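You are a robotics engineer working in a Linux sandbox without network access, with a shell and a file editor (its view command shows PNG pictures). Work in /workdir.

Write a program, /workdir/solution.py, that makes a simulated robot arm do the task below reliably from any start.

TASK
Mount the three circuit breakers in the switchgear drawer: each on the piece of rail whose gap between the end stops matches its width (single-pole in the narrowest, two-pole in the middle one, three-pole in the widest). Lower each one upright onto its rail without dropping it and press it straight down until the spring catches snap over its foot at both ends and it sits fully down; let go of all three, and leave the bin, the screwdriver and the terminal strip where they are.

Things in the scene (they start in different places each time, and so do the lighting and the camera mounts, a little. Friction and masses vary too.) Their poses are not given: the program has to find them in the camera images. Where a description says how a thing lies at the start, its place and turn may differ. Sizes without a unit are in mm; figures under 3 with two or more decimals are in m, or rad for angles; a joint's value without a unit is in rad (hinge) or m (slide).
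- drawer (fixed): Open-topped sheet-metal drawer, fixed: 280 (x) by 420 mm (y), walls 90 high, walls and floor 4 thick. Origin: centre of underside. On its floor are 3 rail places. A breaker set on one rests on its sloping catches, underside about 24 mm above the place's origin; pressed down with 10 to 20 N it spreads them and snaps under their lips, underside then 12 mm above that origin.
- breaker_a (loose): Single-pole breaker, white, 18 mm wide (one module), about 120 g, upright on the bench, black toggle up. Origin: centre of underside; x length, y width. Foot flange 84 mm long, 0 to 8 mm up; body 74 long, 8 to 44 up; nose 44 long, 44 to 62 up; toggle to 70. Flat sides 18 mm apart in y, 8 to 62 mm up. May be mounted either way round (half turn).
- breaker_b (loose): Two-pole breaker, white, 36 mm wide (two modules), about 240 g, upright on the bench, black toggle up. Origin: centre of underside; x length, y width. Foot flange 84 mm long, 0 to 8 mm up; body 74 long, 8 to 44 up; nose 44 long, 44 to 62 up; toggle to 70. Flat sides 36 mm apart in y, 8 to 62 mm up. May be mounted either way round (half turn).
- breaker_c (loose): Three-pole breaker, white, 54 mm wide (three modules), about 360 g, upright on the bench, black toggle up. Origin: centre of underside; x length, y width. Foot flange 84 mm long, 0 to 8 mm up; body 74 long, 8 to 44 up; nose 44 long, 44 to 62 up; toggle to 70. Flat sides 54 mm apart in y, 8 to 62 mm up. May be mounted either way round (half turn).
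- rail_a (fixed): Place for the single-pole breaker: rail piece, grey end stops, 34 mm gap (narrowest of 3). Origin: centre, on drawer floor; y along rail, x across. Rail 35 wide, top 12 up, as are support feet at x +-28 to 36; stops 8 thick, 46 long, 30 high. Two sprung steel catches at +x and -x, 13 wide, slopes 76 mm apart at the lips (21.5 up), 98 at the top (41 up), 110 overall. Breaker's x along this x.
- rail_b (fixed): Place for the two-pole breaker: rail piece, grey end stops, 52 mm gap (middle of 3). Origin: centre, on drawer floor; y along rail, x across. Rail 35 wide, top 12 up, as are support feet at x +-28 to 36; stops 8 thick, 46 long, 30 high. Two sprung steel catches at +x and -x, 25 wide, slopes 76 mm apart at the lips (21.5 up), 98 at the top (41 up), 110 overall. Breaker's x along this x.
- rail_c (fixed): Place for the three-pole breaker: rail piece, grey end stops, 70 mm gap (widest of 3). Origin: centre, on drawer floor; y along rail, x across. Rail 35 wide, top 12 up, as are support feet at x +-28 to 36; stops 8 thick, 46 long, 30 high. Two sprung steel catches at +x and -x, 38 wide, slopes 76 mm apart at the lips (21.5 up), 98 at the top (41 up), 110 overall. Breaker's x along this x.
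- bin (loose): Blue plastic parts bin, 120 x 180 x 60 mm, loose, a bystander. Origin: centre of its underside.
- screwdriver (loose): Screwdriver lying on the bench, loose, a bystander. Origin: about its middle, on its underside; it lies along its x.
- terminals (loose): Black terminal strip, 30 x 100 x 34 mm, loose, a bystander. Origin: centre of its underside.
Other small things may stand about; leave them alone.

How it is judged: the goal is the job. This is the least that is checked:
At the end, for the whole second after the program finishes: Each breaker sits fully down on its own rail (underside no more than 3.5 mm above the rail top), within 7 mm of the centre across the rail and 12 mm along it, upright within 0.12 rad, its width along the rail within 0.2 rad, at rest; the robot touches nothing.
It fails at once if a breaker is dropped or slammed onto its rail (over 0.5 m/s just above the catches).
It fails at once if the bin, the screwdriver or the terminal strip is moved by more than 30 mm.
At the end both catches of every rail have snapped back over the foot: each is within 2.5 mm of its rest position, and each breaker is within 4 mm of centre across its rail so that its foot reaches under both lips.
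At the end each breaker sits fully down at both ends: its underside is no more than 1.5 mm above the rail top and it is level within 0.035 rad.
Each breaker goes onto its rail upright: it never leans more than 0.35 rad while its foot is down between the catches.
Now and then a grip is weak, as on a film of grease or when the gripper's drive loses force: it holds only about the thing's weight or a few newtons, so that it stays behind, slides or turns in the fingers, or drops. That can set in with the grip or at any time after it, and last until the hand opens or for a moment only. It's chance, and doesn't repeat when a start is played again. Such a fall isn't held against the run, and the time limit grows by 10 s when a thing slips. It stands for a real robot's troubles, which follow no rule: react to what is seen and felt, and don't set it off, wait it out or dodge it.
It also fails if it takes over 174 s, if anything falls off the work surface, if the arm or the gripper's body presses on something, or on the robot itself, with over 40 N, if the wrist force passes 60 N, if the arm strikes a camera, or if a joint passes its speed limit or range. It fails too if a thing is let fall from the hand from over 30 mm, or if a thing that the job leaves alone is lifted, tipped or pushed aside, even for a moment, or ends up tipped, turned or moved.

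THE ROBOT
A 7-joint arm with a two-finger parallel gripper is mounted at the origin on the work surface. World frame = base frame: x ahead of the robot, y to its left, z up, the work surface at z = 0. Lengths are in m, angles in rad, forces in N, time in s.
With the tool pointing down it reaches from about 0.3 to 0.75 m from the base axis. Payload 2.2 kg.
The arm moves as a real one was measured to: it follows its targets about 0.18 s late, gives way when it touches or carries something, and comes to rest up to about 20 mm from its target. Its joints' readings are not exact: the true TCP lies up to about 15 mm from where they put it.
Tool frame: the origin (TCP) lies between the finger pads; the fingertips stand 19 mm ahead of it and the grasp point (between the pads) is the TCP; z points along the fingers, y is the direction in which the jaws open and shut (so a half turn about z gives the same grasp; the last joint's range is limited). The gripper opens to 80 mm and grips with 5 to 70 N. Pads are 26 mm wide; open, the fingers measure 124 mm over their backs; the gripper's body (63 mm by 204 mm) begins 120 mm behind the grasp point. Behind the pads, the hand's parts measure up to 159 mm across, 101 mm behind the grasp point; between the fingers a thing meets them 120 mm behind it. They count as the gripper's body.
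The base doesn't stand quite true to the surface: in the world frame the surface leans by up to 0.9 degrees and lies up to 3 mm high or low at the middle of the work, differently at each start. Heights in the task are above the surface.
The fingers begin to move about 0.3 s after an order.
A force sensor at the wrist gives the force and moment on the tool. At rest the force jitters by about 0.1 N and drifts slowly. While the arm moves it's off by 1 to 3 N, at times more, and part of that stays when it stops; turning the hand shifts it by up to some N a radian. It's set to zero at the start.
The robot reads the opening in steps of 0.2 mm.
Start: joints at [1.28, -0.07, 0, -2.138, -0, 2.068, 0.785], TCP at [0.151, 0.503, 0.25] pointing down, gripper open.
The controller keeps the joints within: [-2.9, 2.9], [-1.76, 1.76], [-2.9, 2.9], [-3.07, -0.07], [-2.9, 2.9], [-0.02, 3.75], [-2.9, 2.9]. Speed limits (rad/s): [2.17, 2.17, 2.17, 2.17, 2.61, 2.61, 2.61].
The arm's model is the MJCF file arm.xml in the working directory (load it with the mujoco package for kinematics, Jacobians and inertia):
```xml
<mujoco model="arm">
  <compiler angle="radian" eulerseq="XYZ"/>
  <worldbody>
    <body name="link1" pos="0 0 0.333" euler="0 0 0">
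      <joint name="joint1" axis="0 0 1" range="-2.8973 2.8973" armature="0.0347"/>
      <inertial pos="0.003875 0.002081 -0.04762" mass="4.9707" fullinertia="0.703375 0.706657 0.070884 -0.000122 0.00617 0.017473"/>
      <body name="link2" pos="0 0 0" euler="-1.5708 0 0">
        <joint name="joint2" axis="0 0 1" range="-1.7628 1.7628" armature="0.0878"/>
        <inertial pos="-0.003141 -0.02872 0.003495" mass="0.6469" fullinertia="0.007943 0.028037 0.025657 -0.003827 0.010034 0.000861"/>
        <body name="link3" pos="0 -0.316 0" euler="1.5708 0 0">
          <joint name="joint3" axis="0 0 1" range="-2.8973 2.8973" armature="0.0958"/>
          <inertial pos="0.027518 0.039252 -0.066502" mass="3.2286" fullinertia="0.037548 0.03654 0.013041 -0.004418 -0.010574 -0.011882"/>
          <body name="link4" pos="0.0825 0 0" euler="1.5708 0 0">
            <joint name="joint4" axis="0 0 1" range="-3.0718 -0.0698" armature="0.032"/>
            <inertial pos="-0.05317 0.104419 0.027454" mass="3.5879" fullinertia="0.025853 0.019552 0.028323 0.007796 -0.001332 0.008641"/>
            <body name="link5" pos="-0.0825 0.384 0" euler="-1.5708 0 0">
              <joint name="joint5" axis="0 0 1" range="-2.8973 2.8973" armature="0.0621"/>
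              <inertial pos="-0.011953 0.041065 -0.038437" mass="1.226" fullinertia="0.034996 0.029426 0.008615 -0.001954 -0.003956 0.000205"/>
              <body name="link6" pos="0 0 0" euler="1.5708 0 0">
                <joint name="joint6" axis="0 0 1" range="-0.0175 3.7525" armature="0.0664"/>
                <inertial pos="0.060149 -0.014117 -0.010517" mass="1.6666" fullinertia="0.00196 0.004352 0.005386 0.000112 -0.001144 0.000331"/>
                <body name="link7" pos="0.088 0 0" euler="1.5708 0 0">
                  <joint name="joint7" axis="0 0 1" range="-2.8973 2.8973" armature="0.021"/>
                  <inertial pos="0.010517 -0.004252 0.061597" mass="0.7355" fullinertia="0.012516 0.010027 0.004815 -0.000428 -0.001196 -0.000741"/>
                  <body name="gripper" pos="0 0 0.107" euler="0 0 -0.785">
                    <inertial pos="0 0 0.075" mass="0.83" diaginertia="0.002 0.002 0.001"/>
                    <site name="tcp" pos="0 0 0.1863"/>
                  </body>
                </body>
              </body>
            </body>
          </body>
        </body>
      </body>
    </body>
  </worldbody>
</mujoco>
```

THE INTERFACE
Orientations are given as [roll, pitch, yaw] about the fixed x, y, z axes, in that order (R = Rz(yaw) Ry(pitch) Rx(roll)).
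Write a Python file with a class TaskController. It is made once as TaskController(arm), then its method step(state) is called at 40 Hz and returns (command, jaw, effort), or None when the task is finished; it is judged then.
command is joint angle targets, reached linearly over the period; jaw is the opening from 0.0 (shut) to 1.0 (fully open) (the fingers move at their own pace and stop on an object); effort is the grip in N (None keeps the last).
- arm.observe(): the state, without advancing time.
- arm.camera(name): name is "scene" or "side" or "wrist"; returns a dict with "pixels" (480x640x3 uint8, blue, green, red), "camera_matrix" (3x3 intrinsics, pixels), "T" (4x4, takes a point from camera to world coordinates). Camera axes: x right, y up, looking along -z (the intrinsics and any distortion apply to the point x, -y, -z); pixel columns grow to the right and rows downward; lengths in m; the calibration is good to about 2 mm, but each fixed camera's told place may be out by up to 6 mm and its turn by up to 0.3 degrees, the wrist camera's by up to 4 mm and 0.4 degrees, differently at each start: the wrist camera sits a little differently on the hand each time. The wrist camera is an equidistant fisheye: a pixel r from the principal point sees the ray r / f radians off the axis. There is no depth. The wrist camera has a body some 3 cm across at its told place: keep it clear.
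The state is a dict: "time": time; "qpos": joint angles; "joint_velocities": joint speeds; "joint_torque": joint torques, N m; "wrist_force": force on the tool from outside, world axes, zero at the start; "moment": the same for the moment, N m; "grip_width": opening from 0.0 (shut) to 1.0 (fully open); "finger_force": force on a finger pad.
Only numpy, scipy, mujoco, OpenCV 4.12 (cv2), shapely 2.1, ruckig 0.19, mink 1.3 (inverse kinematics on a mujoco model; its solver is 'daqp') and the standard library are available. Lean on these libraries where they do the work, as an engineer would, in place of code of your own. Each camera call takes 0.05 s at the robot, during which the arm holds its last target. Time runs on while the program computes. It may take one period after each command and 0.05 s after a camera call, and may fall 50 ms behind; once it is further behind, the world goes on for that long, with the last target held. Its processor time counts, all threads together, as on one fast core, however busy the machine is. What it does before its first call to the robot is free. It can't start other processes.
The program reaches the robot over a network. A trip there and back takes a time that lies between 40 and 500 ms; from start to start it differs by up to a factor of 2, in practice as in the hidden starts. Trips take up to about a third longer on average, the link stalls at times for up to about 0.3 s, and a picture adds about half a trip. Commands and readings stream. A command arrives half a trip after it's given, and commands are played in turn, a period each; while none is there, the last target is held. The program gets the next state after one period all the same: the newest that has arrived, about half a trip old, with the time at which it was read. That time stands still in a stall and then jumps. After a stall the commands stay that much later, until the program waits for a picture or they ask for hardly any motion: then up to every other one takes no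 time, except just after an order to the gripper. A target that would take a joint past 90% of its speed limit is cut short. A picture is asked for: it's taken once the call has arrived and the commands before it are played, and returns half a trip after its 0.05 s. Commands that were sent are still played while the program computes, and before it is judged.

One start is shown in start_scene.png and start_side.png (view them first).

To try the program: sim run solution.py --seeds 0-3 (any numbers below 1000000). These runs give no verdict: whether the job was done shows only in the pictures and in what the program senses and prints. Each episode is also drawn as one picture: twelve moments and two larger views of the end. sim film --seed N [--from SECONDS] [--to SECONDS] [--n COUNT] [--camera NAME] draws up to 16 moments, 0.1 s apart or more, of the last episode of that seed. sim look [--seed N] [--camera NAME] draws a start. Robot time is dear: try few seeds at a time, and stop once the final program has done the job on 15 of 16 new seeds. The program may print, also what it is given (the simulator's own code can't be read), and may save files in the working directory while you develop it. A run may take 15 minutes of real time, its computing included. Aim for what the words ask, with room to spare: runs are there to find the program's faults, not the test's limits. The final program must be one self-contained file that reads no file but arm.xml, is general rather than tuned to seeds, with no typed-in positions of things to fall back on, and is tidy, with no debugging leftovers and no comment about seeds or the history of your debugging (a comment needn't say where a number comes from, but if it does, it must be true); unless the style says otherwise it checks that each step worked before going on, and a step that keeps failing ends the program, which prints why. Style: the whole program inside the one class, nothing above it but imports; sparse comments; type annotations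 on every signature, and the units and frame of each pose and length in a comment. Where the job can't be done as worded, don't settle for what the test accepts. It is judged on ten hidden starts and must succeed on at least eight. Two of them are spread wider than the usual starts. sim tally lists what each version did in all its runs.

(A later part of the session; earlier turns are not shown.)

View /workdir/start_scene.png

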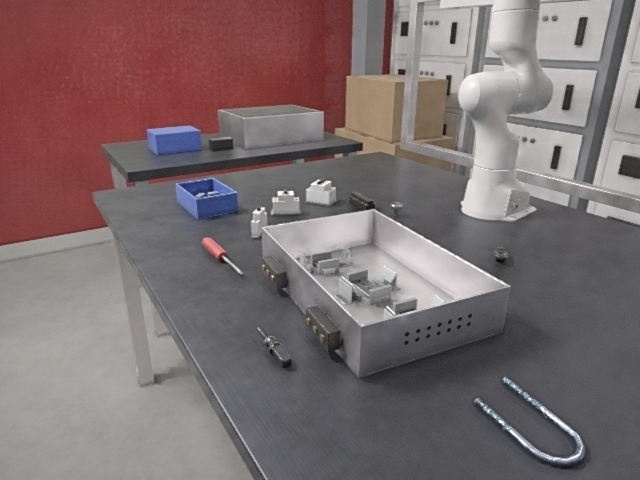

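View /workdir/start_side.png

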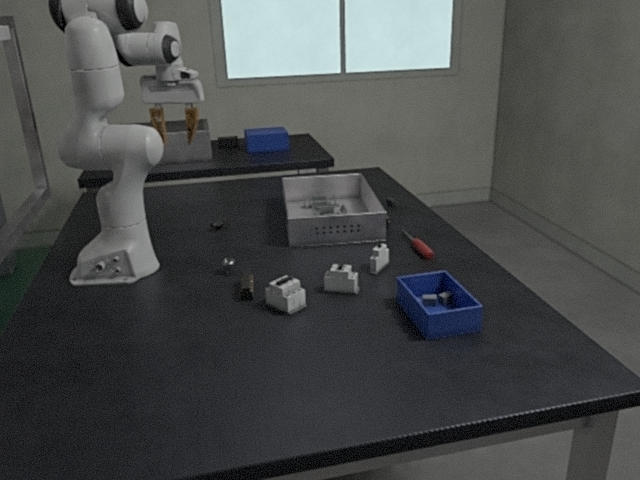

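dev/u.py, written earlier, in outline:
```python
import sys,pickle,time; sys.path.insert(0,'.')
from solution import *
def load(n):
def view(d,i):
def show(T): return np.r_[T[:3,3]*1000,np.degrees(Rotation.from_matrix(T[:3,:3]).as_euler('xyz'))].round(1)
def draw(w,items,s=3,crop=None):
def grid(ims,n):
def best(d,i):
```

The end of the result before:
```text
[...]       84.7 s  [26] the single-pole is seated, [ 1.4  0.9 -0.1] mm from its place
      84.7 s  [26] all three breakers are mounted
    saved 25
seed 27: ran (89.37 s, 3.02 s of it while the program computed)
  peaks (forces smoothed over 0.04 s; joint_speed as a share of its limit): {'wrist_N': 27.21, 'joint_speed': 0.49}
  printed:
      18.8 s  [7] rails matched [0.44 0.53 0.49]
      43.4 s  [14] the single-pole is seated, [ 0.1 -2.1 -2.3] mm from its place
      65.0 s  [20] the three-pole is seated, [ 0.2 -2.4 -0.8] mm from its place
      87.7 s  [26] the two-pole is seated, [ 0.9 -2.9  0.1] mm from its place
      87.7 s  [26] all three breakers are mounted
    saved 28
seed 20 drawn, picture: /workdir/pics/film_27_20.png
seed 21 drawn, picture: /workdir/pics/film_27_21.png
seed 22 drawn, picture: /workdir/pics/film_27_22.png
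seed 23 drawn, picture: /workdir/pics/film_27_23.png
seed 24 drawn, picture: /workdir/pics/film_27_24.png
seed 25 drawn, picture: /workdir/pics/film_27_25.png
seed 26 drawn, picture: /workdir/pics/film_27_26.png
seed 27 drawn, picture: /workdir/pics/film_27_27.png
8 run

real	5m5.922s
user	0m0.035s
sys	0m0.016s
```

```bash
cd /workdir; python - <<'EOF'
import sys; sys.path.insert(0,'dev')
from u import *
def rows(d,I,k):
  for i in I:
    f=sorted([f for f in d['fits'] if f[0]==i and f[1]=='ABC'[k]],key=lambda f:-f[3]);v=d['views'][i]
    print(i,round(v['state']['time'],1),(round(f[0][3],2),show(np.linalg.inv(d['rails'][k])@f[0][4]),show(c.DOWN@np.linalg.inv(v['tool'])@f[0][4])) if f else '',[(x[1],round(x[3],2)) for x in d['fits'] if x[0]==i and x[1]!='ABC'[k]])
d=load(24);rows(d,range(8,27),0);trace(d,32.5,38,8)
for n in (23,21): print(n);rows(load(n),range(23,30),2)
d=load(24)
grid([draw(view(d,i),best(d,i),1) for i in (12,13,14,15,16,20,22,23,24)],3)
EOF
```

View /workdir/m.png

```text
8 19.0 (0.46, array([ 132.3, -561.6,   -6.4,   -0. ,   -0.1,   53.3]), array([  78.8,  -40.6, -395. ,    4.2,    3. ,   65.7])) [('C', 0.41), ('C', 0.42), ('C', 0.41), ('C', 0.42), ('C', 0.3), ('C', 0.17), ('C', 0.34), ('C', 0.24), ('C', 0.15), ('C', 0.38), ('B', 0.58), ('B', 0.58), ('B', 0.58), ('B', 0.36), ('B', 0.36), ('B', 0.3), ('B', 0.3), ('B', 0.58), ('B', 0.25), ('B', 0.17)]
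9 22.0 (0.63, array([ 131.7, -556.5,  -10.5,   -0.9,    1.4,   53.4]), array([   3. ,    3.9, -143.8,   -0.9,    1.6,    0.1])) [('B', 0.35), ('C', 0.28)]
10 23.4 (0.63, array([ 131.4, -555.1,   -9.2,   -0. ,    1.8,   53.4]), array([   0.1,    0.6, -116.1,    0. ,    1.9,    0.1])) []
11 24.8 (0.62, array([ 131.3, -553.1,  -10. ,   -0.2,    1.4,   53.5]), array([  1.8,   1.8, -48. ,  -0.1,   1.4,   0.1])) []
12 27.2 (0.6, array([ 133. , -553.2,    9.4,   -0.2,    0.8,   53.5]), array([  1.7,   0.3, -48.8,  -0.1,   0.9,   0.1])) []
13 32.1 (0.49, array([-5. , -0.3, 71.7, -0.1,  7.1, -0. ]), array([ -4. ,   0.2, -46.9,  -0.1,   8.1,   0.1])) []
14 39.1 (0.4, array([-5.4, -6. , 25.9, -0. , -0.1, -0.2]), array([  -6.3,   -6.3, -106.6,    0.1,   -0. ,   -0.2])) [('B', 0.31), ('C', 0.24)]
15 42.1 (0.41, array([ 335.9, -338.6,   -2.1,   89.9,    0. ,   83.9]), array([ 229.6,  220.6, -408.7,   95.1,    0.5,   96.3])) []
16 45.0 (0.38, array([  1.3,  -6.9,  -3.4,  -0.1,   0. , 179.9]), array([  66.8,   83.4, -402.1,    4.1,   -4.3,  146.2])) []
17 47.8 (0.35, array([ 138.6, -256.3,    1.6,   89.9,    0. ,   93.2]), array([ 149.9,  260.6, -398.9,   95.1,   -0.4,  105.5])) []
18 50.5 (0.42, array([ 157.5, -396. ,   -6.3,   -0.1,   -0.1,   21.6]), array([ 112.8, -325.8, -400.9,   -2.4,    5.5,  -11.9])) []
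19 53.4 (0.46, array([ 163.3, -437.3,   -8.2,   -0. ,   -0.1,   21.3]), array([ -47. ,   87.1, -386.4,    2. ,    4.7,   33.7])) []
20 56.0 (0.62, array([ 162.8, -429. ,  -12.6,   -0.8,    0.1,   21.6]), array([   2. ,    7.6, -145.8,   -0.8,    0.2,    0.3])) [('B', 0.58), ('C', 0.54)]
21 58.7 (0.35, array([ 163.7, -428.6,   -6.9,   -2.9,    0.3,   21.5]), array([  -1.3,   -1. , -129.4,   -3. ,    0.3,  -90.1])) []
22 60.1 (0.31, array([ 160.3, -423.3,   -6.4,    0.9,    1.4,   21. ]), array([  6.9,   0.5, -58.8,   1. ,   1.5, -90.5])) []
23 68.6  []
24 73.1 (0.65, array([  83.7, -587.1,  -10.4,   -0.2,    0.5,  -20.4]), array([  -1.7,   -5.5, -144.2,   -0.2,    0.6,   -0.8])) [('B', 0.65), ('C', 0.68)]
25 75.3 (0.51, array([  83.9, -593.8,   -4.4,   -0. ,    0. ,  159.1]), array([  39.1,  -82.6, -389.2,    1.7,   -4.9,  171.4])) []
26 77.8 (0.52, array([  83.2, -587.8,  -10.3,   -0.9,    0.7,  -20.9]), array([  -3.4,    5.9, -143.5,   -0.9,    0.8,    0. ])) [('B', 0.52), ('C', 0.66)]
32.62 [497.  311.9 123.9 178.9  -2.6 -10.7] ref [496.  311.8 105.5] [ 0.9 -1.  -1.6] [0.16 0.09 0.03] 1.2 15.6 60.0
32.83 [497.  311.4 111.1 178.8  -6.3 -10.6] ref [496.  311.8 102.8] [ 0.5 -1.7 -0.3] [0.2  0.27 0.02] 1.2 15.6 60.0
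33.02 [496.7 311.2 103.4 178.9  -8.5 -10.6] ref [496.  311.7  99.4] [ 0.2 -0.6 -0.7] [0.21 0.37 0.01] 1.2 15.6 60.0
33.23 [496.6 311.3 102.3 178.9  -8.5 -10.6] ref [496.  311.5  91.4] [ 0.  -0.9 -0.3] [0.19 0.33 0.02] 1.2 15.6 60.0
33.42 [496.8 311.2  95.3 178.9  -8.5 -10.6] ref [496.1 311.4  83.4] [-0.2 -1.1 -1.1] [0.2  0.36 0.01] 1.2 15.6 60.0
33.62 [496.1 310.9  88.6 178.9  -8.5 -10.6] ref [496.1 311.2  75.4] [-2.2 -0.6  2.3] [0.32 1.   0.02] 1.2 15.6 60.0
33.83 [495.  310.7  84.4 178.9  -8.5 -10.7] ref [496.1 311.1  69. ] [-3.6  0.2  3.3] [0.35 1.19 0.01] 1.2 15.6 60.0
34.02 [493.8 311.   78.9 179.   -8.5 -10.7] ref [496.1 311.1  68.8] [-4.4  0.9  4.7] [ 0.38  1.45 -0.02] -0.0 15.6 60.0
34.23 [492.4 311.4  76.7 178.9  -8.4 -10.6] ref [496.1 311.1  68.8] [-4.3  0.1  3.7] [0.43 1.48 0.02] -2.4 15.6 60.0
34.42 [492.2 311.4  76.2 178.9  -8.4 -10.6] ref [496.1 311.1  68.8] [-4.  -0.6  6.8] [ 0.22  1.36 -0.02] -4.8 15.6 60.0
34.62 [492.2 311.3  76.1 178.9  -8.4 -10.6] ref [496.1 311.1  68.8] [-4.2 -0.6  8.9] [ 0.16  1.29 -0.02] -7.2 15.6 60.0
34.83 [492.1 311.3  75.9 178.9  -8.4 -10.6] ref [496.1 311.1  68.8] [-3.4 -0.5 11.2] [0.18 1.1  0.  ] -9.6 15.6 60.0
35.02 [492.1 311.3  75.8 178.9  -8.4 -10.6] ref [496.1 311.1  68.8] [-3.4 -0.6 13.7] [0.1  0.96 0.01] -12.0 15.6 60.0
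35.23 [492.1 311.2  75.7 178.9  -8.4 -10.6] ref [496.1 311.1  68.8] [-2.9 -0.8 15.7] [ 0.03  0.83 -0.  ] -14.4 15.6 60.0
35.42 [492.1 311.2  75.5 178.9  -8.4 -10.6] ref [496.1 311.1  68.8] [-2.5 -0.9 18.2] [0.02 0.68 0.01] -16.8 15.6 60.0
35.62 [492.2 311.1  75.2 178.9  -8.4 -10.6] ref [496.1 311.1  68.8] [-2.1 -0.8 20.1] [0.04 0.54 0.01] -19.2 15.6 60.0
35.83 [492.3 311.   75.  178.9  -8.4 -10.6] ref [494.9 311.1  70.8] [-1.9 -0.8 22.4] [0.02 0.44 0.01] -13.8 15.6 60.0
36.02 [492.8 310.8  74.6 179.   -8.4 -10.7] ref [493.  311.   73.9] [-1.2 -0.8 22.8] [0.09 0.29 0.04] -3.8 15.6 60.0
36.23 [493.  311.   74.8 179.   -8.4 -10.7] ref [492.3 311.   75.1] [-1.9 -0.8 16. ] [0.11 0.72 0.02] 0.0 15.6 60.0
36.42 [493.2 311.2  75.4 179.   -8.5 -10.7] ref [492.3 311.   75.1] [-3.7 -0.4  6. ] [ 0.24  1.38 -0.01] 0.0 15.6 60.0
36.62 [493.2 311.2  75.4 179.   -8.5 -10.7] ref [492.3 311.   75.1] [-3.6 -0.6  6.1] [ 0.24  1.42 -0.03] 0.0 15.6 60.0
36.83 [493.2 311.   75.3 179.   -8.5 -10.7] ref [492.3 311.   75.1] [-0.1 -0.9  0.2] [0.2  0.32 0.  ] 0.0 21.2 0.0
37.02 [493.4 310.5  74.9 179.   -8.5 -10.7] ref [492.3 311.   75.6] [ 0.1 -0.9  0.4] [0.2  0.31 0.02] 0.0 38.4 0.0
37.23 [493.4 310.5  74.9 179.   -8.5 -10.7] ref [492.3 311.3  88.1] [ 0.  -0.9  0.2] [0.2  0.31 0.01] 0.0 39.9 0.0
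37.42 [493.1 309.8  78.  178.9  -8.5 -10.7] ref [492.2 311.9 116.5] [-0.2 -1.3 -1.4] [0.17 0.36 0.03] 0.0 39.9 0.0
37.62 [493.4 310.9 102.3 178.8  -8.4 -10.6] ref [492.1 312.3 138.5] [ 0.6 -2.  -0.5] [0.19 0.29 0.03] 0.0 39.9 0.0
37.83 [492.7 312.5 130.9 178.9  -8.4 -10.6] ref [492.1 312.4 142.1] [-0.2 -0.9  0.4] [0.17 0.27 0.01] 0.0 39.9 0.0
23
23 71.5 (0.5, array([-180.8, -400.6,   -4.4,    0. ,    0.2,   41.9]), array([ 189.6, -158.2, -408.9,    3.5,    1.8,   68. ])) []
24 74.4 (0.52, array([-182.3, -397.8,   -6.3,    0.3,    2. ,   42.5]), array([   0.2,    3.2, -139.3,    0.2,    2. ,    0.6])) []
25 75.9 (0.58, array([-181.5, -396.5,   -5.5,    0.6,    1.6,   42.7]), array([   1. ,   -0.4, -116.6,    0.5,    1.6,    0.3])) []
26 77.5 (0.61, array([-180.1, -395. ,   -6. ,    0.3,    1.1,   42.8]), array([  2.1,   0.2, -47.7,   0.2,   1. ,   0.2])) []
27 80.2 (0.53, array([-180.3, -394.5,   14.1,    0.3,    1.2,   42.7]), array([  2.1,   0.6, -47.3,   0.2,   1. ,   0.1])) []
28 84.8 (0.53, array([-0.1, -0.4, 69.5, -0. ,  0.2,  0. ]), array([  1.9,   0.5, -47.1,   0.2,   1.3,   0.2])) []
29 92.4 (0.61, array([-0.8, -3. , 10.8, -0.9,  0.5,  0.1]), array([  -1.4,   -3.1, -121.4,   -0.9,    0.3,    0.1])) []
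21
23 68.3 (0.44, array([  72.9, -378. ,  -10. ,   -0. ,   -0. ,  115.3]), array([ 262.4,  -18.2, -414.5,    3.7,   -2.4,  130.6])) []
24 71.0 (0.71, array([  74.8, -370. ,   -7.2,   -0.1,    0.1,  -64.1]), array([  -6.8,    5.6, -138.9,    0. ,    0.1,    0.6])) []
25 72.5 (0.7, array([  75. , -369.3,   -7.4,   -0.1,    0.2,  -64. ]), array([   0.1,    0.7, -117.5,    0.1,    0.1,   -0.1])) []
26 74.0 (0.68, array([  75.3, -367.6,   -8.1,   -0.1,   -0. ,  -64. ]), array([ -1.9,   0.3, -48. ,  -0.1,  -0.1,   0.1])) []
27 76.6 (0.67, array([  74. , -367.9,   10.6,   -0.4,   -0. ,  -64.2]), array([ -1.9,  -0.2, -48. ,  -0.2,  -0.1,  -0.1])) []
28 81.0 (0.55, array([ 0.1, -0.3, 67.7, -0.1, -0.2,  0.1]), array([ -2.1,  -0.2, -49. ,  -0.2,  -0.4,  -0. ])) []
29 88.2 (0.59, array([ 0. , -2.7, 12.2, -0.7,  0.5,  0.3]), array([  -0.2,   -2.1, -120.2,   -0.7,    0.5,    0.4])) []
```

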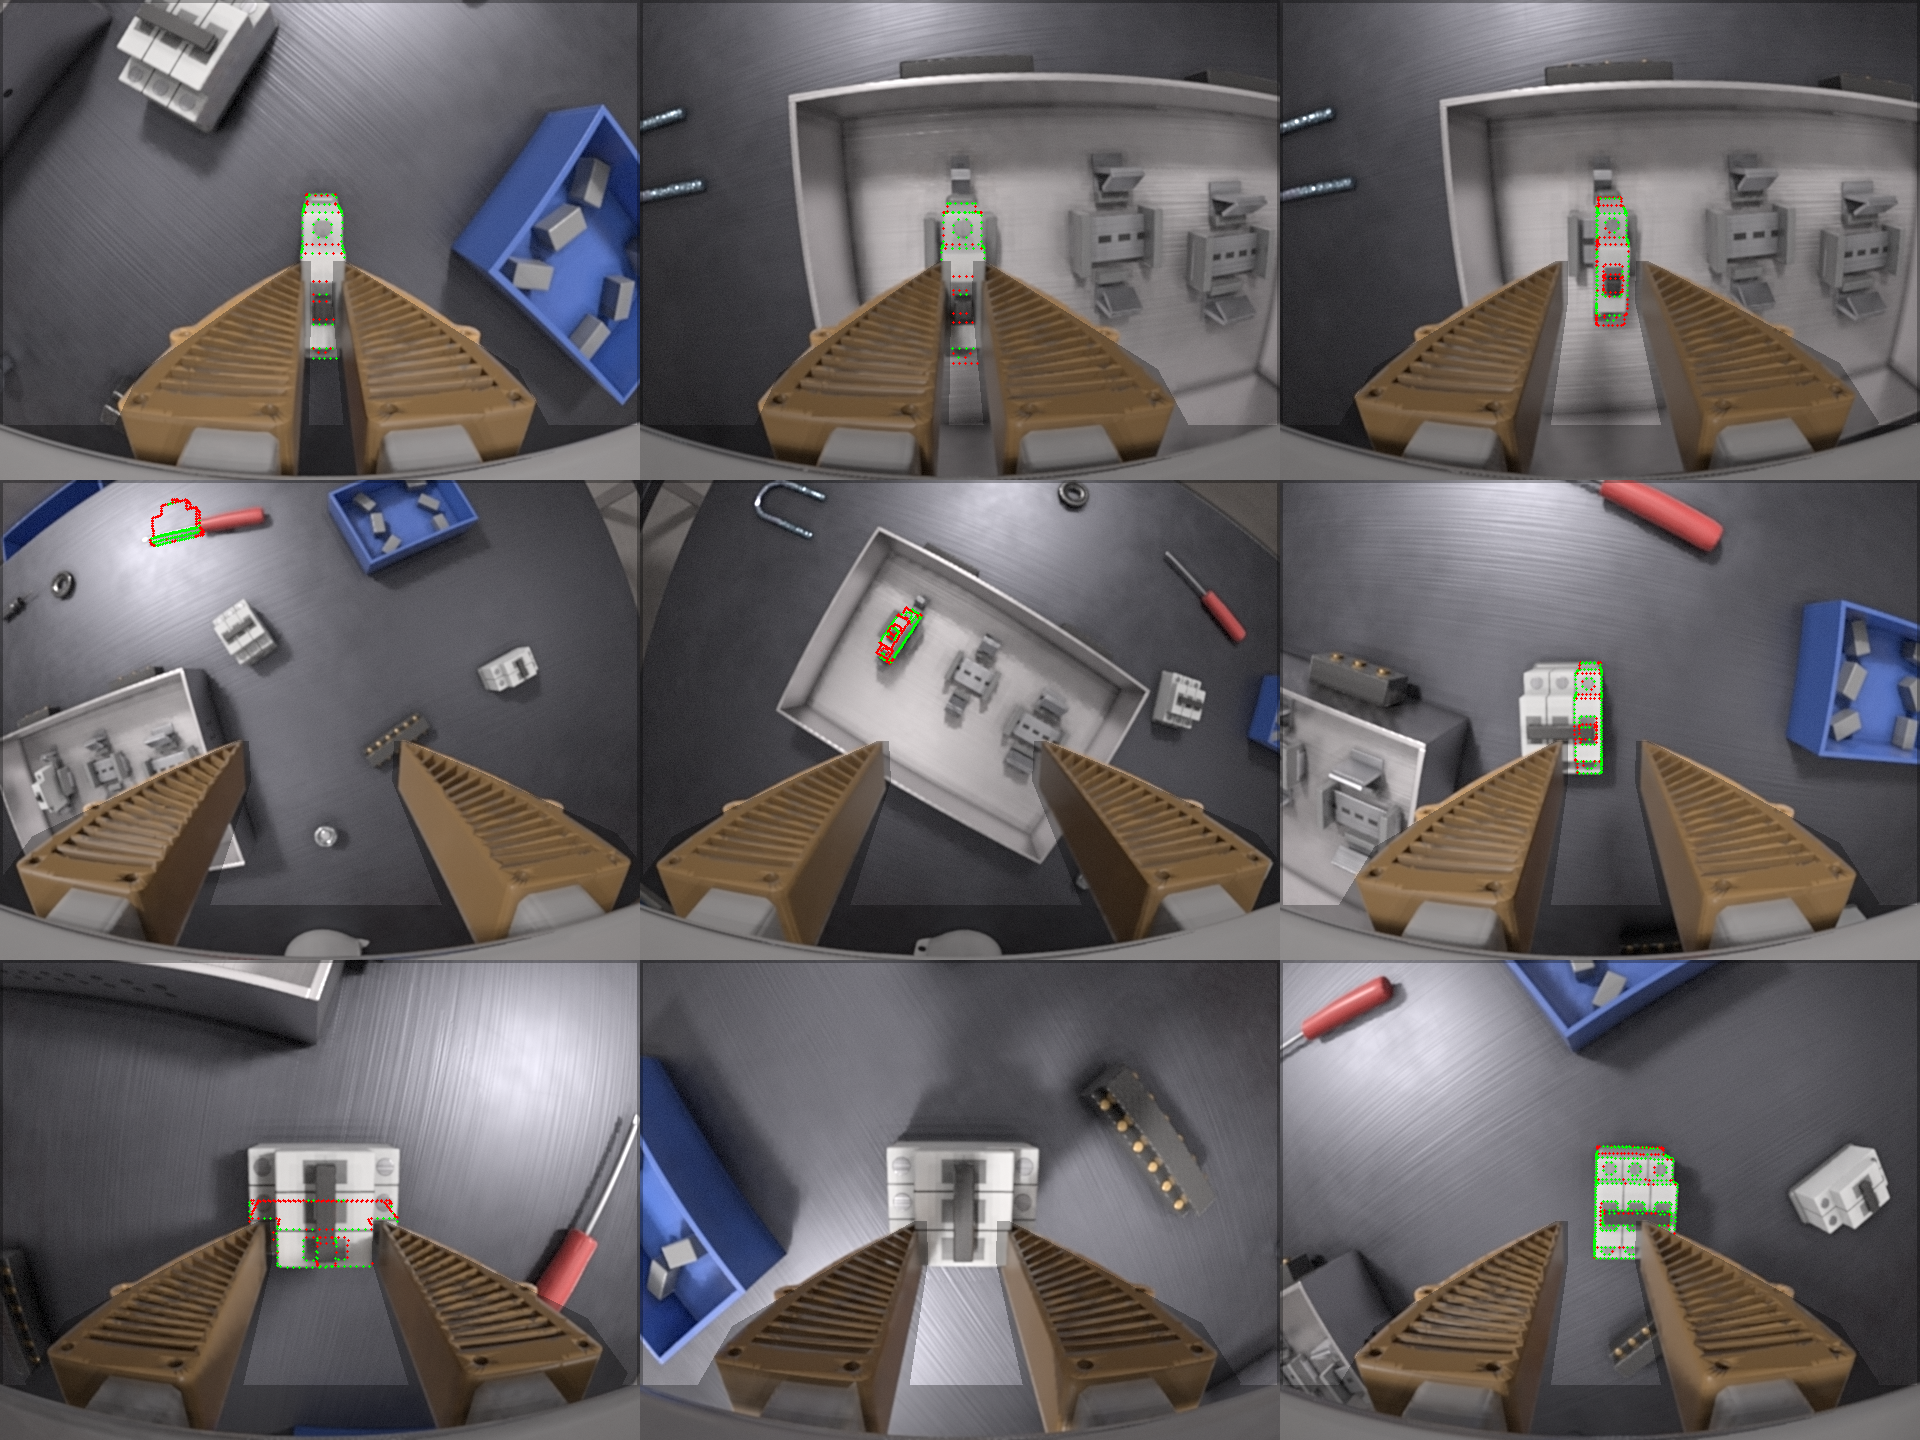

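```bash
cd /workdir; cat > dev/bench.py <<'EOF'
import sys; sys.path.insert(0,'dev')
from u import *
RUNS=[5,6,7,8,9,10,19,20,21,22,23,24,25,26,27,28]
def inhand():
  for n in RUNS:
    d=load(n);V=d['views']
    for i in range(2,len(V)-1):
        F=[f for f in d['fits'] if f[0]==i]
        if len(F)!=20 or len({f[1] for f in F})!=1 or abs(V[i]['opening']-c.WIDTHS['ABC'.index(F[0][1])])>.006: continue
        k='ABC'.index(F[0][1]);held=np.linalg.inv(V[i]['tool'])@F[0][2];w=view(d,i);out=[]
        for mask in (1,0):
            if not mask: w.clear=np.zeros_like(w.clear);w.clear[3:425,3:-3]=1
            s0,T0=c.fit(w,MOD[F[0][1]],w.tool@held,(.003,.003,.003,.004,.01,.02),(6,4,3,2))
            fits=[c.fit(w,MOD[F[0][1]],f[2],c.GRIPPED,(8,5,3,2)) for f in F]
            far=[f for f in fits if not c.close(f[1],T0,.003,.04)]
            s1,T1=max(far,key=lambda f:f[0])
            h=lambda T:(c.difference(T,w.tool@held)*[1e3,1e3,1e3,57,57,57]).round(1)[[0,2,4]]
            out.append(f'{s0:.2f} {str(h(T0)):18} alt {s1:.2f} {str(h(T1)):20}')
        print(n,i,k,' | '.join(out))
if __name__=='__main__': inhand()
EOF
python dev/bench.py; python - <<'EOF'
import sys; sys.path.insert(0,'dev')
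from u import *
ims=[]
for n in (24,23,21):
    d=load(n);F=[f for f in d['fits'] if f[0]==8 and f[1]=='C'];print([(round(f[3],2),show(f[2])[[0,1,2,5]].tolist(),show(f[4])[[0,1,2,5]].tolist()) for f in F[:4]])
    f=max(F,key=lambda f:f[3]);w=view(d,8);u,v=c.project(w,f[4][:3,3]).astype(int);v=max(v,50);ims.append(draw(w,[(MOD['C'],f[4])],6,(u-50,u+50,v-50,v+50)))
grid(ims,3)
EOF
```

View /workdir/m.png

```text
5 11 1 0.67 [-0.1  0.1  0. ]   alt 0.40 [-6.7 -2.3  7.6]     | 0.63 [-0.1  0.2  0. ]   alt 0.41 [-6.2  1.4  7.7]    
5 12 1 0.48 [-0.5 -0.6  0.2]   alt 0.41 [-6.4 -1.   7.2]     | 0.46 [-0.5 -0.4  0.3]   alt 0.37 [-6.4 -0.8  7.2]    
5 16 0 0.65 [-0.3 -0.6 -0. ]   alt 0.51 [-6.6  2.2  8.4]     | 0.53 [-0.3 -0.7 -0.1]   alt 0.44 [ 5.4 -4.6 -6.6]    
5 17 0 0.52 [-0.1 -0.4 -0.3]   alt 0.43 [-13.7  13.1  21.1]  | 0.46 [-0.1 -0.4 -0.3]   alt 0.38 [ 2.8 -5.  -4.2]    
5 21 2 0.64 [-0.   0.1 -0. ]   alt 0.39 [-5.8  1.7  7.3]     | 0.62 [-0.   0.1 -0. ]   alt 0.37 [-5.8  1.6  7.3]    
5 22 2 0.46 [-0.7 -1.3  0.2]   alt 0.32 [-6.6 -3.5  7.1]     | 0.44 [-0.8 -1.3  0.2]   alt 0.31 [ 5.4 -5.5 -6.6]    
6 11 0 0.26 [-0.1 -0.3 -0. ]   alt 0.58 [ 0.  -0.1 -0.1]     | 0.27 [-0.  -0.2 -0. ]   alt 0.31 [ 4.8 -8.8 -6.9]    
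6 12 0 0.53 [-0.1 -1.  -0.2]   alt 0.42 [ 8.6 -0.8 -9.9]     | 0.49 [-0.1 -1.1 -0.2]   alt 0.42 [ 6.  -4.  -6.5]    
6 16 2 0.64 [-0.  -0.1 -0. ]   alt 0.38 [-6.1  3.7  8.1]     | 0.62 [-0.  -0.1 -0. ]   alt 0.37 [-6.2  1.6  7.7]    
6 17 2 0.49 [ 0.3 -0.7 -0.5]   alt 0.32 [-5.4  4.9  8. ]     | 0.48 [ 0.3 -0.6 -0.5]   alt 0.33 [ 6.6 -2.2 -6.6]    
6 21 1 0.56 [ 0.2  0.5 -0.1]   alt 0.39 [-6.6 -5.5  6.8]     | 0.54 [ 0.2  0.4 -0.1]   alt 0.38 [-5.8  2.3  7.5]    
6 22 1 0.56 [-0.1 -0.2  0.1]   alt 0.37 [ 6.2 -3.6 -6.3]     | 0.54 [-0.1 -0.2  0.1]   alt 0.35 [ 6.1 -3.2 -6.2]    
7 11 2 0.63 [-0.1 -0.1 -0. ]   alt 0.42 [-6.   1.7  7.4]     | 0.59 [-0.1 -0.2 -0.1]   alt 0.38 [-6.   1.7  7.4]    
7 12 2 0.56 [ 0.  -0.6 -0.3]   alt 0.43 [-5.8  2.6  7.6]     | 0.52 [-0.  -0.6 -0.3]   alt 0.39 [-5.9  2.1  7.5]    
7 16 0 0.61 [ 0.1  0.1 -0.1]   alt 0.44 [-0.7 -4.4  1.9]     | 0.52 [ 0.1 -0.1 -0.1]   alt 0.40 [ -1.9 -11.5   3.6] 
7 17 0 0.51 [-0.1 -0.5  0.2]   alt 0.44 [-13.   12.2  20. ]  | 0.47 [-0.1 -0.9  0. ]   alt 0.37 [-5.7  2.2  7.6]    
7 21 1 0.59 [0.  0.2 0.2]      alt 0.36 [ 4.7 -2.9 -5. ]     | 0.55 [0.  0.1 0.1]      alt 0.40 [ 4.8 -2.5 -5. ]    
7 22 1 0.55 [ 0.1 -0.9 -0.3]   alt 0.34 [-6.2  1.2  7.6]     | 0.51 [ 0.1 -0.9 -0.4]   alt 0.32 [-6.2  1.1  7.6]    
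8 11 1 0.60 [-0.1  0.2  0. ]   alt 0.35 [-0.6 -5.  -0.2]     | 0.56 [-0.1  0.2 -0. ]   alt 0.35 [ 7.9  0.5 -8.6]    
8 12 1 0.58 [-0.4 -3.2  0.4]   alt 0.44 [-6.7  4.   9.7]     | 0.56 [-0.4 -3.2  0.4]   alt 0.40 [ 1.6 -5.7 -2. ]    
8 16 2 0.60 [-0.1  0.1  0. ]   alt 0.39 [-6.1  1.9  5.9]     | 0.59 [-0.1 -0.  -0. ]   alt 0.40 [-6.3  1.4  7.7]    
8 17 2 0.56 [-0.3 -0.3  0.2]   alt 0.44 [-6.2  3.5  8.2]     | 0.52 [-0.3 -0.4  0.2]   alt 0.40 [-6.4  2.   8. ]    
8 21 0 0.63 [0.1 0.7 0. ]      alt 0.41 [ 3.2  0.2 -3.2]     | 0.57 [ 0.1  0.2 -0.1]   alt 0.44 [ 3.  -0.3 -3. ]    
8 22 0 0.55 [-0.2 -0.7 -0. ]   alt 0.51 [-6.3  1.5  7.8]     | 0.48 [-0.1 -0.7 -0.1]   alt 0.46 [-6.3  1.4  7.7]    
9 11 2 0.61 [0.  0.2 0. ]      alt 0.41 [ 4.2 -4.7 -5.5]     | 0.58 [-0.   0.1 -0. ]   alt 0.37 [ 4.3 -4.5 -5.5]    
9 12 2 0.53 [-0.3 -1.1 -0.1]   alt 0.39 [ 4.8 -4.1 -5.9]     | 0.49 [-0.2 -1.1 -0.2]   alt 0.39 [ 4.8 -4.  -5.9]    
9 16 0 0.62 [ 0.  -0.4 -0.1]   alt 0.51 [ 3.  -1.5 -3.7]     | 0.53 [ 0.  -0.6 -0.1]   alt 0.46 [ 3.  -1.2 -3.7]    
9 17 0 0.54 [-0.2 -0.2  0.2]   alt 0.49 [-12.9  12.1  19.5]  | 0.50 [-0.3 -0.7 -0. ]   alt 0.43 [ 5.  -5.5 -6.4]    
9 21 1 0.60 [ 0.  -0.2 -0.1]   alt 0.37 [-0.6 -5.4  1.2]     | 0.57 [ 0.  -0.2 -0.1]   alt 0.38 [ 7.1 -3.5 -7.5]    
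9 22 1 0.51 [-0.2 -1.5 -0.2]   alt 0.39 [-5.3  1.7  7. ]     | 0.51 [-0.1 -1.5 -0.3]   alt 0.40 [-5.7  1.6  7.3]    
10 11 2 0.61 [0.  0.2 0. ]      alt 0.37 [-6.2 -5.2  6.5]     | 0.59 [ 0.   0.2 -0. ]   alt 0.35 [ 6.9 -3.4 -7.3]    
10 12 2 0.48 [-0.  -1.3 -0.6]   alt 0.34 [-14.7  -9.   17.7]  | 0.49 [-0.1 -1.4 -0.5]   alt 0.38 [ 2.4 -2.4 -3. ]    
10 16 0 0.60 [-0.1 -0.2 -0. ]   alt 0.49 [-8.   0.6  9.6]     | 0.37 [ 0.  -0.2 -0.2]   alt 0.48 [ 0.  -0.3 -0.2]    
10 17 0 0.47 [ 0.1 -0.5 -0.1]   alt 0.44 [ 2.8 -1.5 -3.1]     | 0.42 [ 0.1 -0.3 -0.4]   alt 0.42 [ 3.8 -5.4 -4.9]    
10 21 1 0.61 [ 0.1 -0.  -0.1]   alt 0.37 [ 2.1 -2.1 -2.5]     | 0.60 [ 0.1  0.  -0.1]   alt 0.34 [-11.2  -7.2  13.6] 
10 22 1 0.42 [-1.7 -5.9  1.8]   alt 0.32 [-15.2  -9.6  20.1]  | 0.43 [-1.8 -6.   1.8]   alt 0.37 [-10.9  -6.1  10.2] 
19 12 1 0.59 [ 0.2  0.3 -0.1]   alt 0.37 [-5.3  3.5  7.6]     | 0.54 [ 0.2  0.2 -0.1]   alt 0.37 [ 7.1 -8.1 -8.6]    
19 26 1 0.61 [-0.3 -0.1  0. ]   alt 0.36 [ 7.8 -0.7 -9.1]     | 0.58 [-0.3 -0.1  0. ]   alt 0.37 [ 7.8 -0.6 -9.2]    
19 27 1 0.54 [ 0.  -0.4 -0.1]   alt 0.35 [-0.8 -4.8  1.2]     | 0.51 [ 0.  -0.4 -0.1]   alt 0.34 [-6.1  0.2  7.2]    
19 32 0 0.65 [-0.3  0.1  0. ]   alt 0.54 [ 1.5 -2.5 -2.5]     | 0.46 [-0.4 -0.1  0. ]   alt 0.47 [ 1.6 -2.9 -2.7]    
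19 51 0 0.62 [-0.3 -0.3 -0. ]   alt 0.53 [-6.7  2.2  8.2]     | 0.51 [-0.3 -0.5 -0.1]   alt 0.44 [ 4.2 -5.7 -5.8]    
19 52 0 0.36 [-0.   1.3  0.2]   alt 0.42 [-0.9 -5.   0.9]     | 0.40 [-0.8 -5.1  0.7]   alt 0.40 [ -7.8 -11.    7.8] 
20 12 1 0.31 [0.2 0.8 0.1]      alt 0.59 [-0.1  0.3  0.2]     | 0.28 [0.2 0.7 0.1]      alt 0.53 [-0.2  0.2  0.2]    
20 27 1 0.61 [-0.1  0.2  0.1]   alt 0.37 [-7.1 -3.9  7.4]     | 0.57 [-0.1  0.2  0.1]   alt 0.38 [-6.4  1.8  8. ]    
20 28 1 0.45 [ 0.1 -0.3 -0.1]   alt 0.34 [-6.4 -2.7  7. ]     | 0.42 [ 0.1 -0.3 -0.1]   alt 0.31 [-6.4 -2.5  7.1]    
20 33 0 0.66 [-0.2 -0.3 -0.3]   alt 0.48 [ -1.3 -11.7   2.2]  | 0.56 [-0.1 -0.3 -0.3]   alt 0.40 [ 5.4 -5.6 -7. ]    
20 56 0 0.65 [-0.  -0.  -0.1]   alt 0.51 [-6.8 -1.   7.9]     | 0.53 [-0.  -0.2 -0.1]   alt 0.43 [-6.7  0.2  7.9]    
20 57 0 0.41 [-0.1 -0.6 -0.1]   alt 0.35 [-13.9  11.2  20.5]  | 0.35 [-0.1 -0.6 -0.1]   alt 0.35 [-6.5  1.6  7.9]    
21 12 1 0.65 [0.  0.7 0.1]      alt 0.38 [ 8.4  1.6 -8.7]     | 0.63 [0.  0.7 0.1]      alt 0.41 [ 8.4  1.4 -8.8]    
21 13 1 0.56 [-0.  -0.9 -0.4]   alt 0.41 [ 4.5 -4.3 -5.7]     | 0.56 [-0.1 -1.  -0.4]   alt 0.40 [ 4.6 -4.2 -5.7]    
21 18 0 0.66 [-0.1  0.3 -0.1]   alt 0.41 [-12.9  14.2  19.7]  | 0.59 [-0.1  0.1 -0.1]   alt 0.44 [ 4.8 -0.2 -5.7]    
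21 19 0 0.56 [-0.  -0.7 -0.1]   alt 0.45 [-5.9  0.7  7.2]     | 0.51 [-0.  -1.3 -0.2]   alt 0.41 [-5.9 -0.3  6.9]    
21 27 2 0.68 [-0.  0.  0.]      alt 0.38 [ 7.8  0.2 -8.5]     | 0.63 [-0. -0.  0.]      alt 0.37 [ 7.7  0.  -8.6]    
21 28 2 0.55 [-0.2 -1.  -0.2]   alt 0.39 [ 5.  -3.7 -6. ]     | 0.52 [-0.2 -1.  -0.2]   alt 0.38 [ 5.1 -3.4 -6.1]    
22 12 2 0.57 [-0.5  0.4  0.3]   alt 0.37 [ 4. -3. -5.]        | 0.54 [-0.5  0.2  0.2]   alt 0.36 [ 4.1 -2.8 -5. ]    
22 13 2 0.53 [-0.2 -1.  -0.1]   alt 0.36 [ 4.7 -3.7 -5.7]     | 0.52 [-0.2 -1.  -0.1]   alt 0.38 [ 4.9 -3.4 -5.8]    
22 18 0 0.67 [-0.3 -0.4 -0.6]   alt 0.52 [-12.9  11.3  19.1]  | 0.58 [-0.3 -0.5 -0.6]   alt 0.45 [ 4.5 -5.8 -6.3]    
22 19 0 0.52 [-0.1 -0.4  0.2]   alt 0.45 [-12.9  11.9  20. ]  | 0.47 [-0.1 -0.5  0.2]   alt 0.39 [ 4.3 -5.8 -5.6]    
22 24 1 0.59 [-0.  -0.  -0.2]   alt 0.36 [ 6.2 -4.2 -7.3]     | 0.58 [-0.  -0.1 -0.2]   alt 0.47 [ 2.8 -0.5 -3.2]    
22 25 1 0.56 [-0.1 -1.  -0.3]   alt 0.38 [-6.   1.5  7.4]     | 0.55 [-0.1 -0.9 -0.3]   alt 0.38 [-6.   1.3  7.4]    
23 12 1 0.56 [-0.1  0.3  0. ]   alt 0.33 [-6.9 -4.4  7. ]     | 0.53 [-0.1  0.2  0.1]   alt 0.36 [-6.3  0.8  7.5]    
23 13 1 0.56 [-0.1 -0.6  0. ]   alt 0.37 [-1.1 -5.1  1.4]     | 0.55 [-0.1 -0.6  0. ]   alt 0.36 [-6.4  0.3  7.5]    
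23 18 0 0.63 [-0.2  0.3  0. ]   alt 0.55 [-0.5 -3.  -0.2]     | 0.57 [-0.2  0.2  0.1]   alt 0.44 [-1.4 -6.7  1.8]    
23 19 0 0.50 [ 0.2  0.3 -0.4]   alt 0.39 [  9.7  -6.1 -11.7]  | 0.48 [ 0.2  0.1 -0.5]   alt 0.38 [  9.8  -5.9 -11.8] 
23 27 2 0.53 [-0.   0.4  0.1]   alt 0.36 [ -8.1 -19.7   7.1]  | 0.52 [-0.   0.5  0.1]   alt 0.32 [ -8.1 -20.1   7. ] 
23 28 2 0.53 [-0.1  0.2  0.2]   alt 0.38 [ 2.7 -1.3 -2.8]     | 0.52 [-0.2  0.1  0.2]   alt 0.38 [ 2.9 -1.2 -3. ]    
24 12 0 0.60 [-0.2 -0.6 -0.3]   alt 0.43 [ 2.9 -1.  -3.9]     | 0.57 [-0.2 -1.  -0.4]   alt 0.49 [ 2.4 -1.1 -3.4]    
24 13 0 0.45 [ 0.1  0.1 -0. ]   alt 0.49 [-5.7  1.9  7.1]     | 0.43 [ 0.2  0.  -0.2]   alt 0.45 [-5.7  1.8  7.1]    
25 12 2 0.62 [-0.3  0.4  0.2]   alt 0.37 [-6.7  1.6  8.2]     | 0.60 [-0.3  0.3  0.2]   alt 0.37 [ 5.  -2.2 -5.7]    
25 13 2 0.58 [ 0.1 -1.3 -0.9]   alt 0.36 [ 2.4 -5.9 -4.4]     | 0.57 [ 0.1 -1.5 -0.9]   alt 0.42 [ 2.1 -3.1 -3.2]    
25 18 1 0.59 [-0.1 -0.2 -0.2]   alt 0.43 [-6.4  3.7  8.1]     | 0.57 [-0.1  0.1 -0.2]   alt 0.42 [-6.4  2.9  8. ]    
25 19 1 0.59 [ 0.1 -0.9 -0.4]   alt 0.37 [-6.3  0.1  7.4]     | 0.57 [ 0.1 -0.8 -0.4]   alt 0.39 [-0.7 -0.7  2.5]    
25 24 0 0.60 [ 0.1  0.2 -0.1]   alt 0.51 [-6.4  1.7  8. ]     | 0.36 [ 0.1  0.3 -0. ]   alt 0.44 [-6.5  1.6  8. ]    
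25 25 0 0.52 [-0.1 -1.8 -0.5]   alt 0.41 [ 2.7 -6.2 -4.5]     | 0.46 [-0.2 -2.2 -0.6]   alt 0.42 [-0.5 -8.4 -2.1]    
26 12 0 0.65 [-0.6  0.   0.1]   alt 0.40 [-6.7 -2.8  7.2]     | 0.42 [-0.6 -0.5 -0.1]   alt 0.34 [-6.5  2.8  7.7]    
26 13 0 0.39 [-0.1 -0.9 -0.2]   alt 0.42 [-6.1  0.6  7.3]     | 0.37 [-0.  -1.1 -0.3]   alt 0.39 [-5.6  1.   6.8]    
26 18 1 0.66 [-0.3 -0.4  0. ]   alt 0.41 [-6.2  1.3  7.4]     | 0.62 [-0.3 -0.4 -0. ]   alt 0.42 [-6.2  1.3  7.4]    
26 19 1 0.50 [-0.3 -1.3 -0.1]   alt 0.41 [-6.   1.4  7.5]     | 0.47 [-0.2 -1.3 -0.1]   alt 0.39 [-6.   1.4  7.6]    
26 24 2 0.59 [-0.2 -0.2  0.1]   alt 0.33 [ 7.2 -3.8 -7.9]     | 0.58 [-0.2 -0.3  0. ]   alt 0.35 [ 4.9 -2.5 -5.3]    
26 25 2 0.56 [ 0.1 -0.6 -0.1]   alt 0.35 [-6.4  0.7  7.8]     | 0.53 [ 0.1 -0.6 -0.2]   alt 0.33 [-6.4  0.6  7.8]    
27 12 0 0.60 [-0.3 -0.2 -0.1]   alt 0.48 [ 2.5 -1.  -3.3]     | 0.54 [-0.2 -0.3 -0.1]   alt 0.46 [ 2.5 -1.1 -3.3]    
27 13 0 0.48 [ 0.  -0.8 -0.2]   alt 0.44 [-0.2 -5.1 -0.6]     | 0.47 [ 0.  -1.1 -0.3]   alt 0.42 [-0.2 -4.8 -0.6]    
27 18 2 0.69 [ 0.  -0.1  0.1]   alt 0.43 [-5.9  1.9  7.6]     | 0.63 [ 0.  -0.1  0. ]   alt 0.39 [-5.9  1.9  7.6]    
27 19 2 0.56 [-0.1 -0.6 -0.1]   alt 0.33 [-6.1 -0.7  5.3]     | 0.53 [-0.1 -0.7 -0.2]   alt 0.36 [-5.9  2.   7.5]    
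27 24 1 0.63 [-0.3 -0.1  0.3]   alt 0.39 [ 7.5 -0.6 -8.4]     | 0.59 [-0.3 -0.1  0.2]   alt 0.39 [ 7.5 -0.8 -8.6]    
27 25 1 0.55 [-0.1 -1.2 -0.3]   alt 0.38 [-6.3  0.4  7.4]     | 0.53 [-0.1 -1.2 -0.3]   alt 0.36 [-6.3  0.4  7.4]    
28 12 0 0.60 [ 0.2 -0.9 -0.2]   alt 0.54 [-10.7   7.4  15.4]  | 0.45 [ 0.2 -1.  -0.2]   alt 0.43 [-5.8  1.2  7.4]    
28 13 0 0.60 [-0.2 -0.5 -0. ]   alt 0.54 [-12.8  11.5  19. ]  | 0.55 [-0.2 -1.3 -0.7]   alt 0.45 [ -1.9 -11.3   2.9] 
28 18 2 0.62 [-0.4  0.  -0. ]   alt 0.38 [-6.2  2.1  7.4]     | 0.59 [-0.4  0.  -0.1]   alt 0.38 [-6.2  1.7  7.2]    
28 19 2 0.50 [-0.2 -1.4 -0.4]   alt 0.37 [ 6.2 -4.4 -7.2]     | 0.49 [-0.2 -1.4 -0.5]   alt 0.37 [ 6.4 -4.1 -7.3]    
28 24 1 0.59 [-0.3 -0.   0. ]   alt 0.38 [ 5.9 -4.  -7.1]     | 0.56 [-0.3 -0.  -0. ]   alt 0.38 [  7.8  -2.1 -10.5] 
28 25 1 0.53 [-0.1 -1.2 -0.3]   alt 0.39 [ 6.2 -4.  -7. ]     | 0.52 [-0.1 -1.2 -0.4]   alt 0.38 [ 6.5 -3.6 -7.1]    
[(0.41, [575.8, -129.0, 9.5, 15.1], [575.4, -130.9, 7.3, 11.9]), (0.42, [577.8, -131.0, 9.5, 7.6], [575.5, -130.9, 6.9, 11.8]), (0.41, [575.8, -129.0, 9.5, 22.6], [575.4, -130.9, 7.4, 12.1]), (0.42, [575.8, -131.0, 9.5, 0.1], [575.5, -130.9, 6.8, 11.7])]
[(0.41, [459.0, -368.6, 8.8, 45.0], [461.0, -369.6, 11.1, 45.8]), (0.41, [459.0, -370.6, 8.8, 52.5], [461.1, -369.6, 11.1, 46.0]), (0.42, [459.0, -368.6, 8.8, 37.5], [461.0, -369.7, 11.1, 45.7]), (0.29, [457.0, -370.6, 8.8, 30.0], [459.6, -370.3, 8.0, 39.8])]
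[(0.38, [581.1, -270.5, 11.9, 105.4], [583.8, -270.3, 9.1, 109.1]), (0.37, [583.1, -268.5, 11.9, 112.9], [583.8, -270.3, 8.9, 109.4]), (0.37, [583.1, -270.5, 11.9, 120.4], [583.8, -270.3, 9.0, 109.6]), (0.38, [581.1, -270.5, 11.9, 97.9], [583.8, -270.2, 9.4, 108.7])]
```

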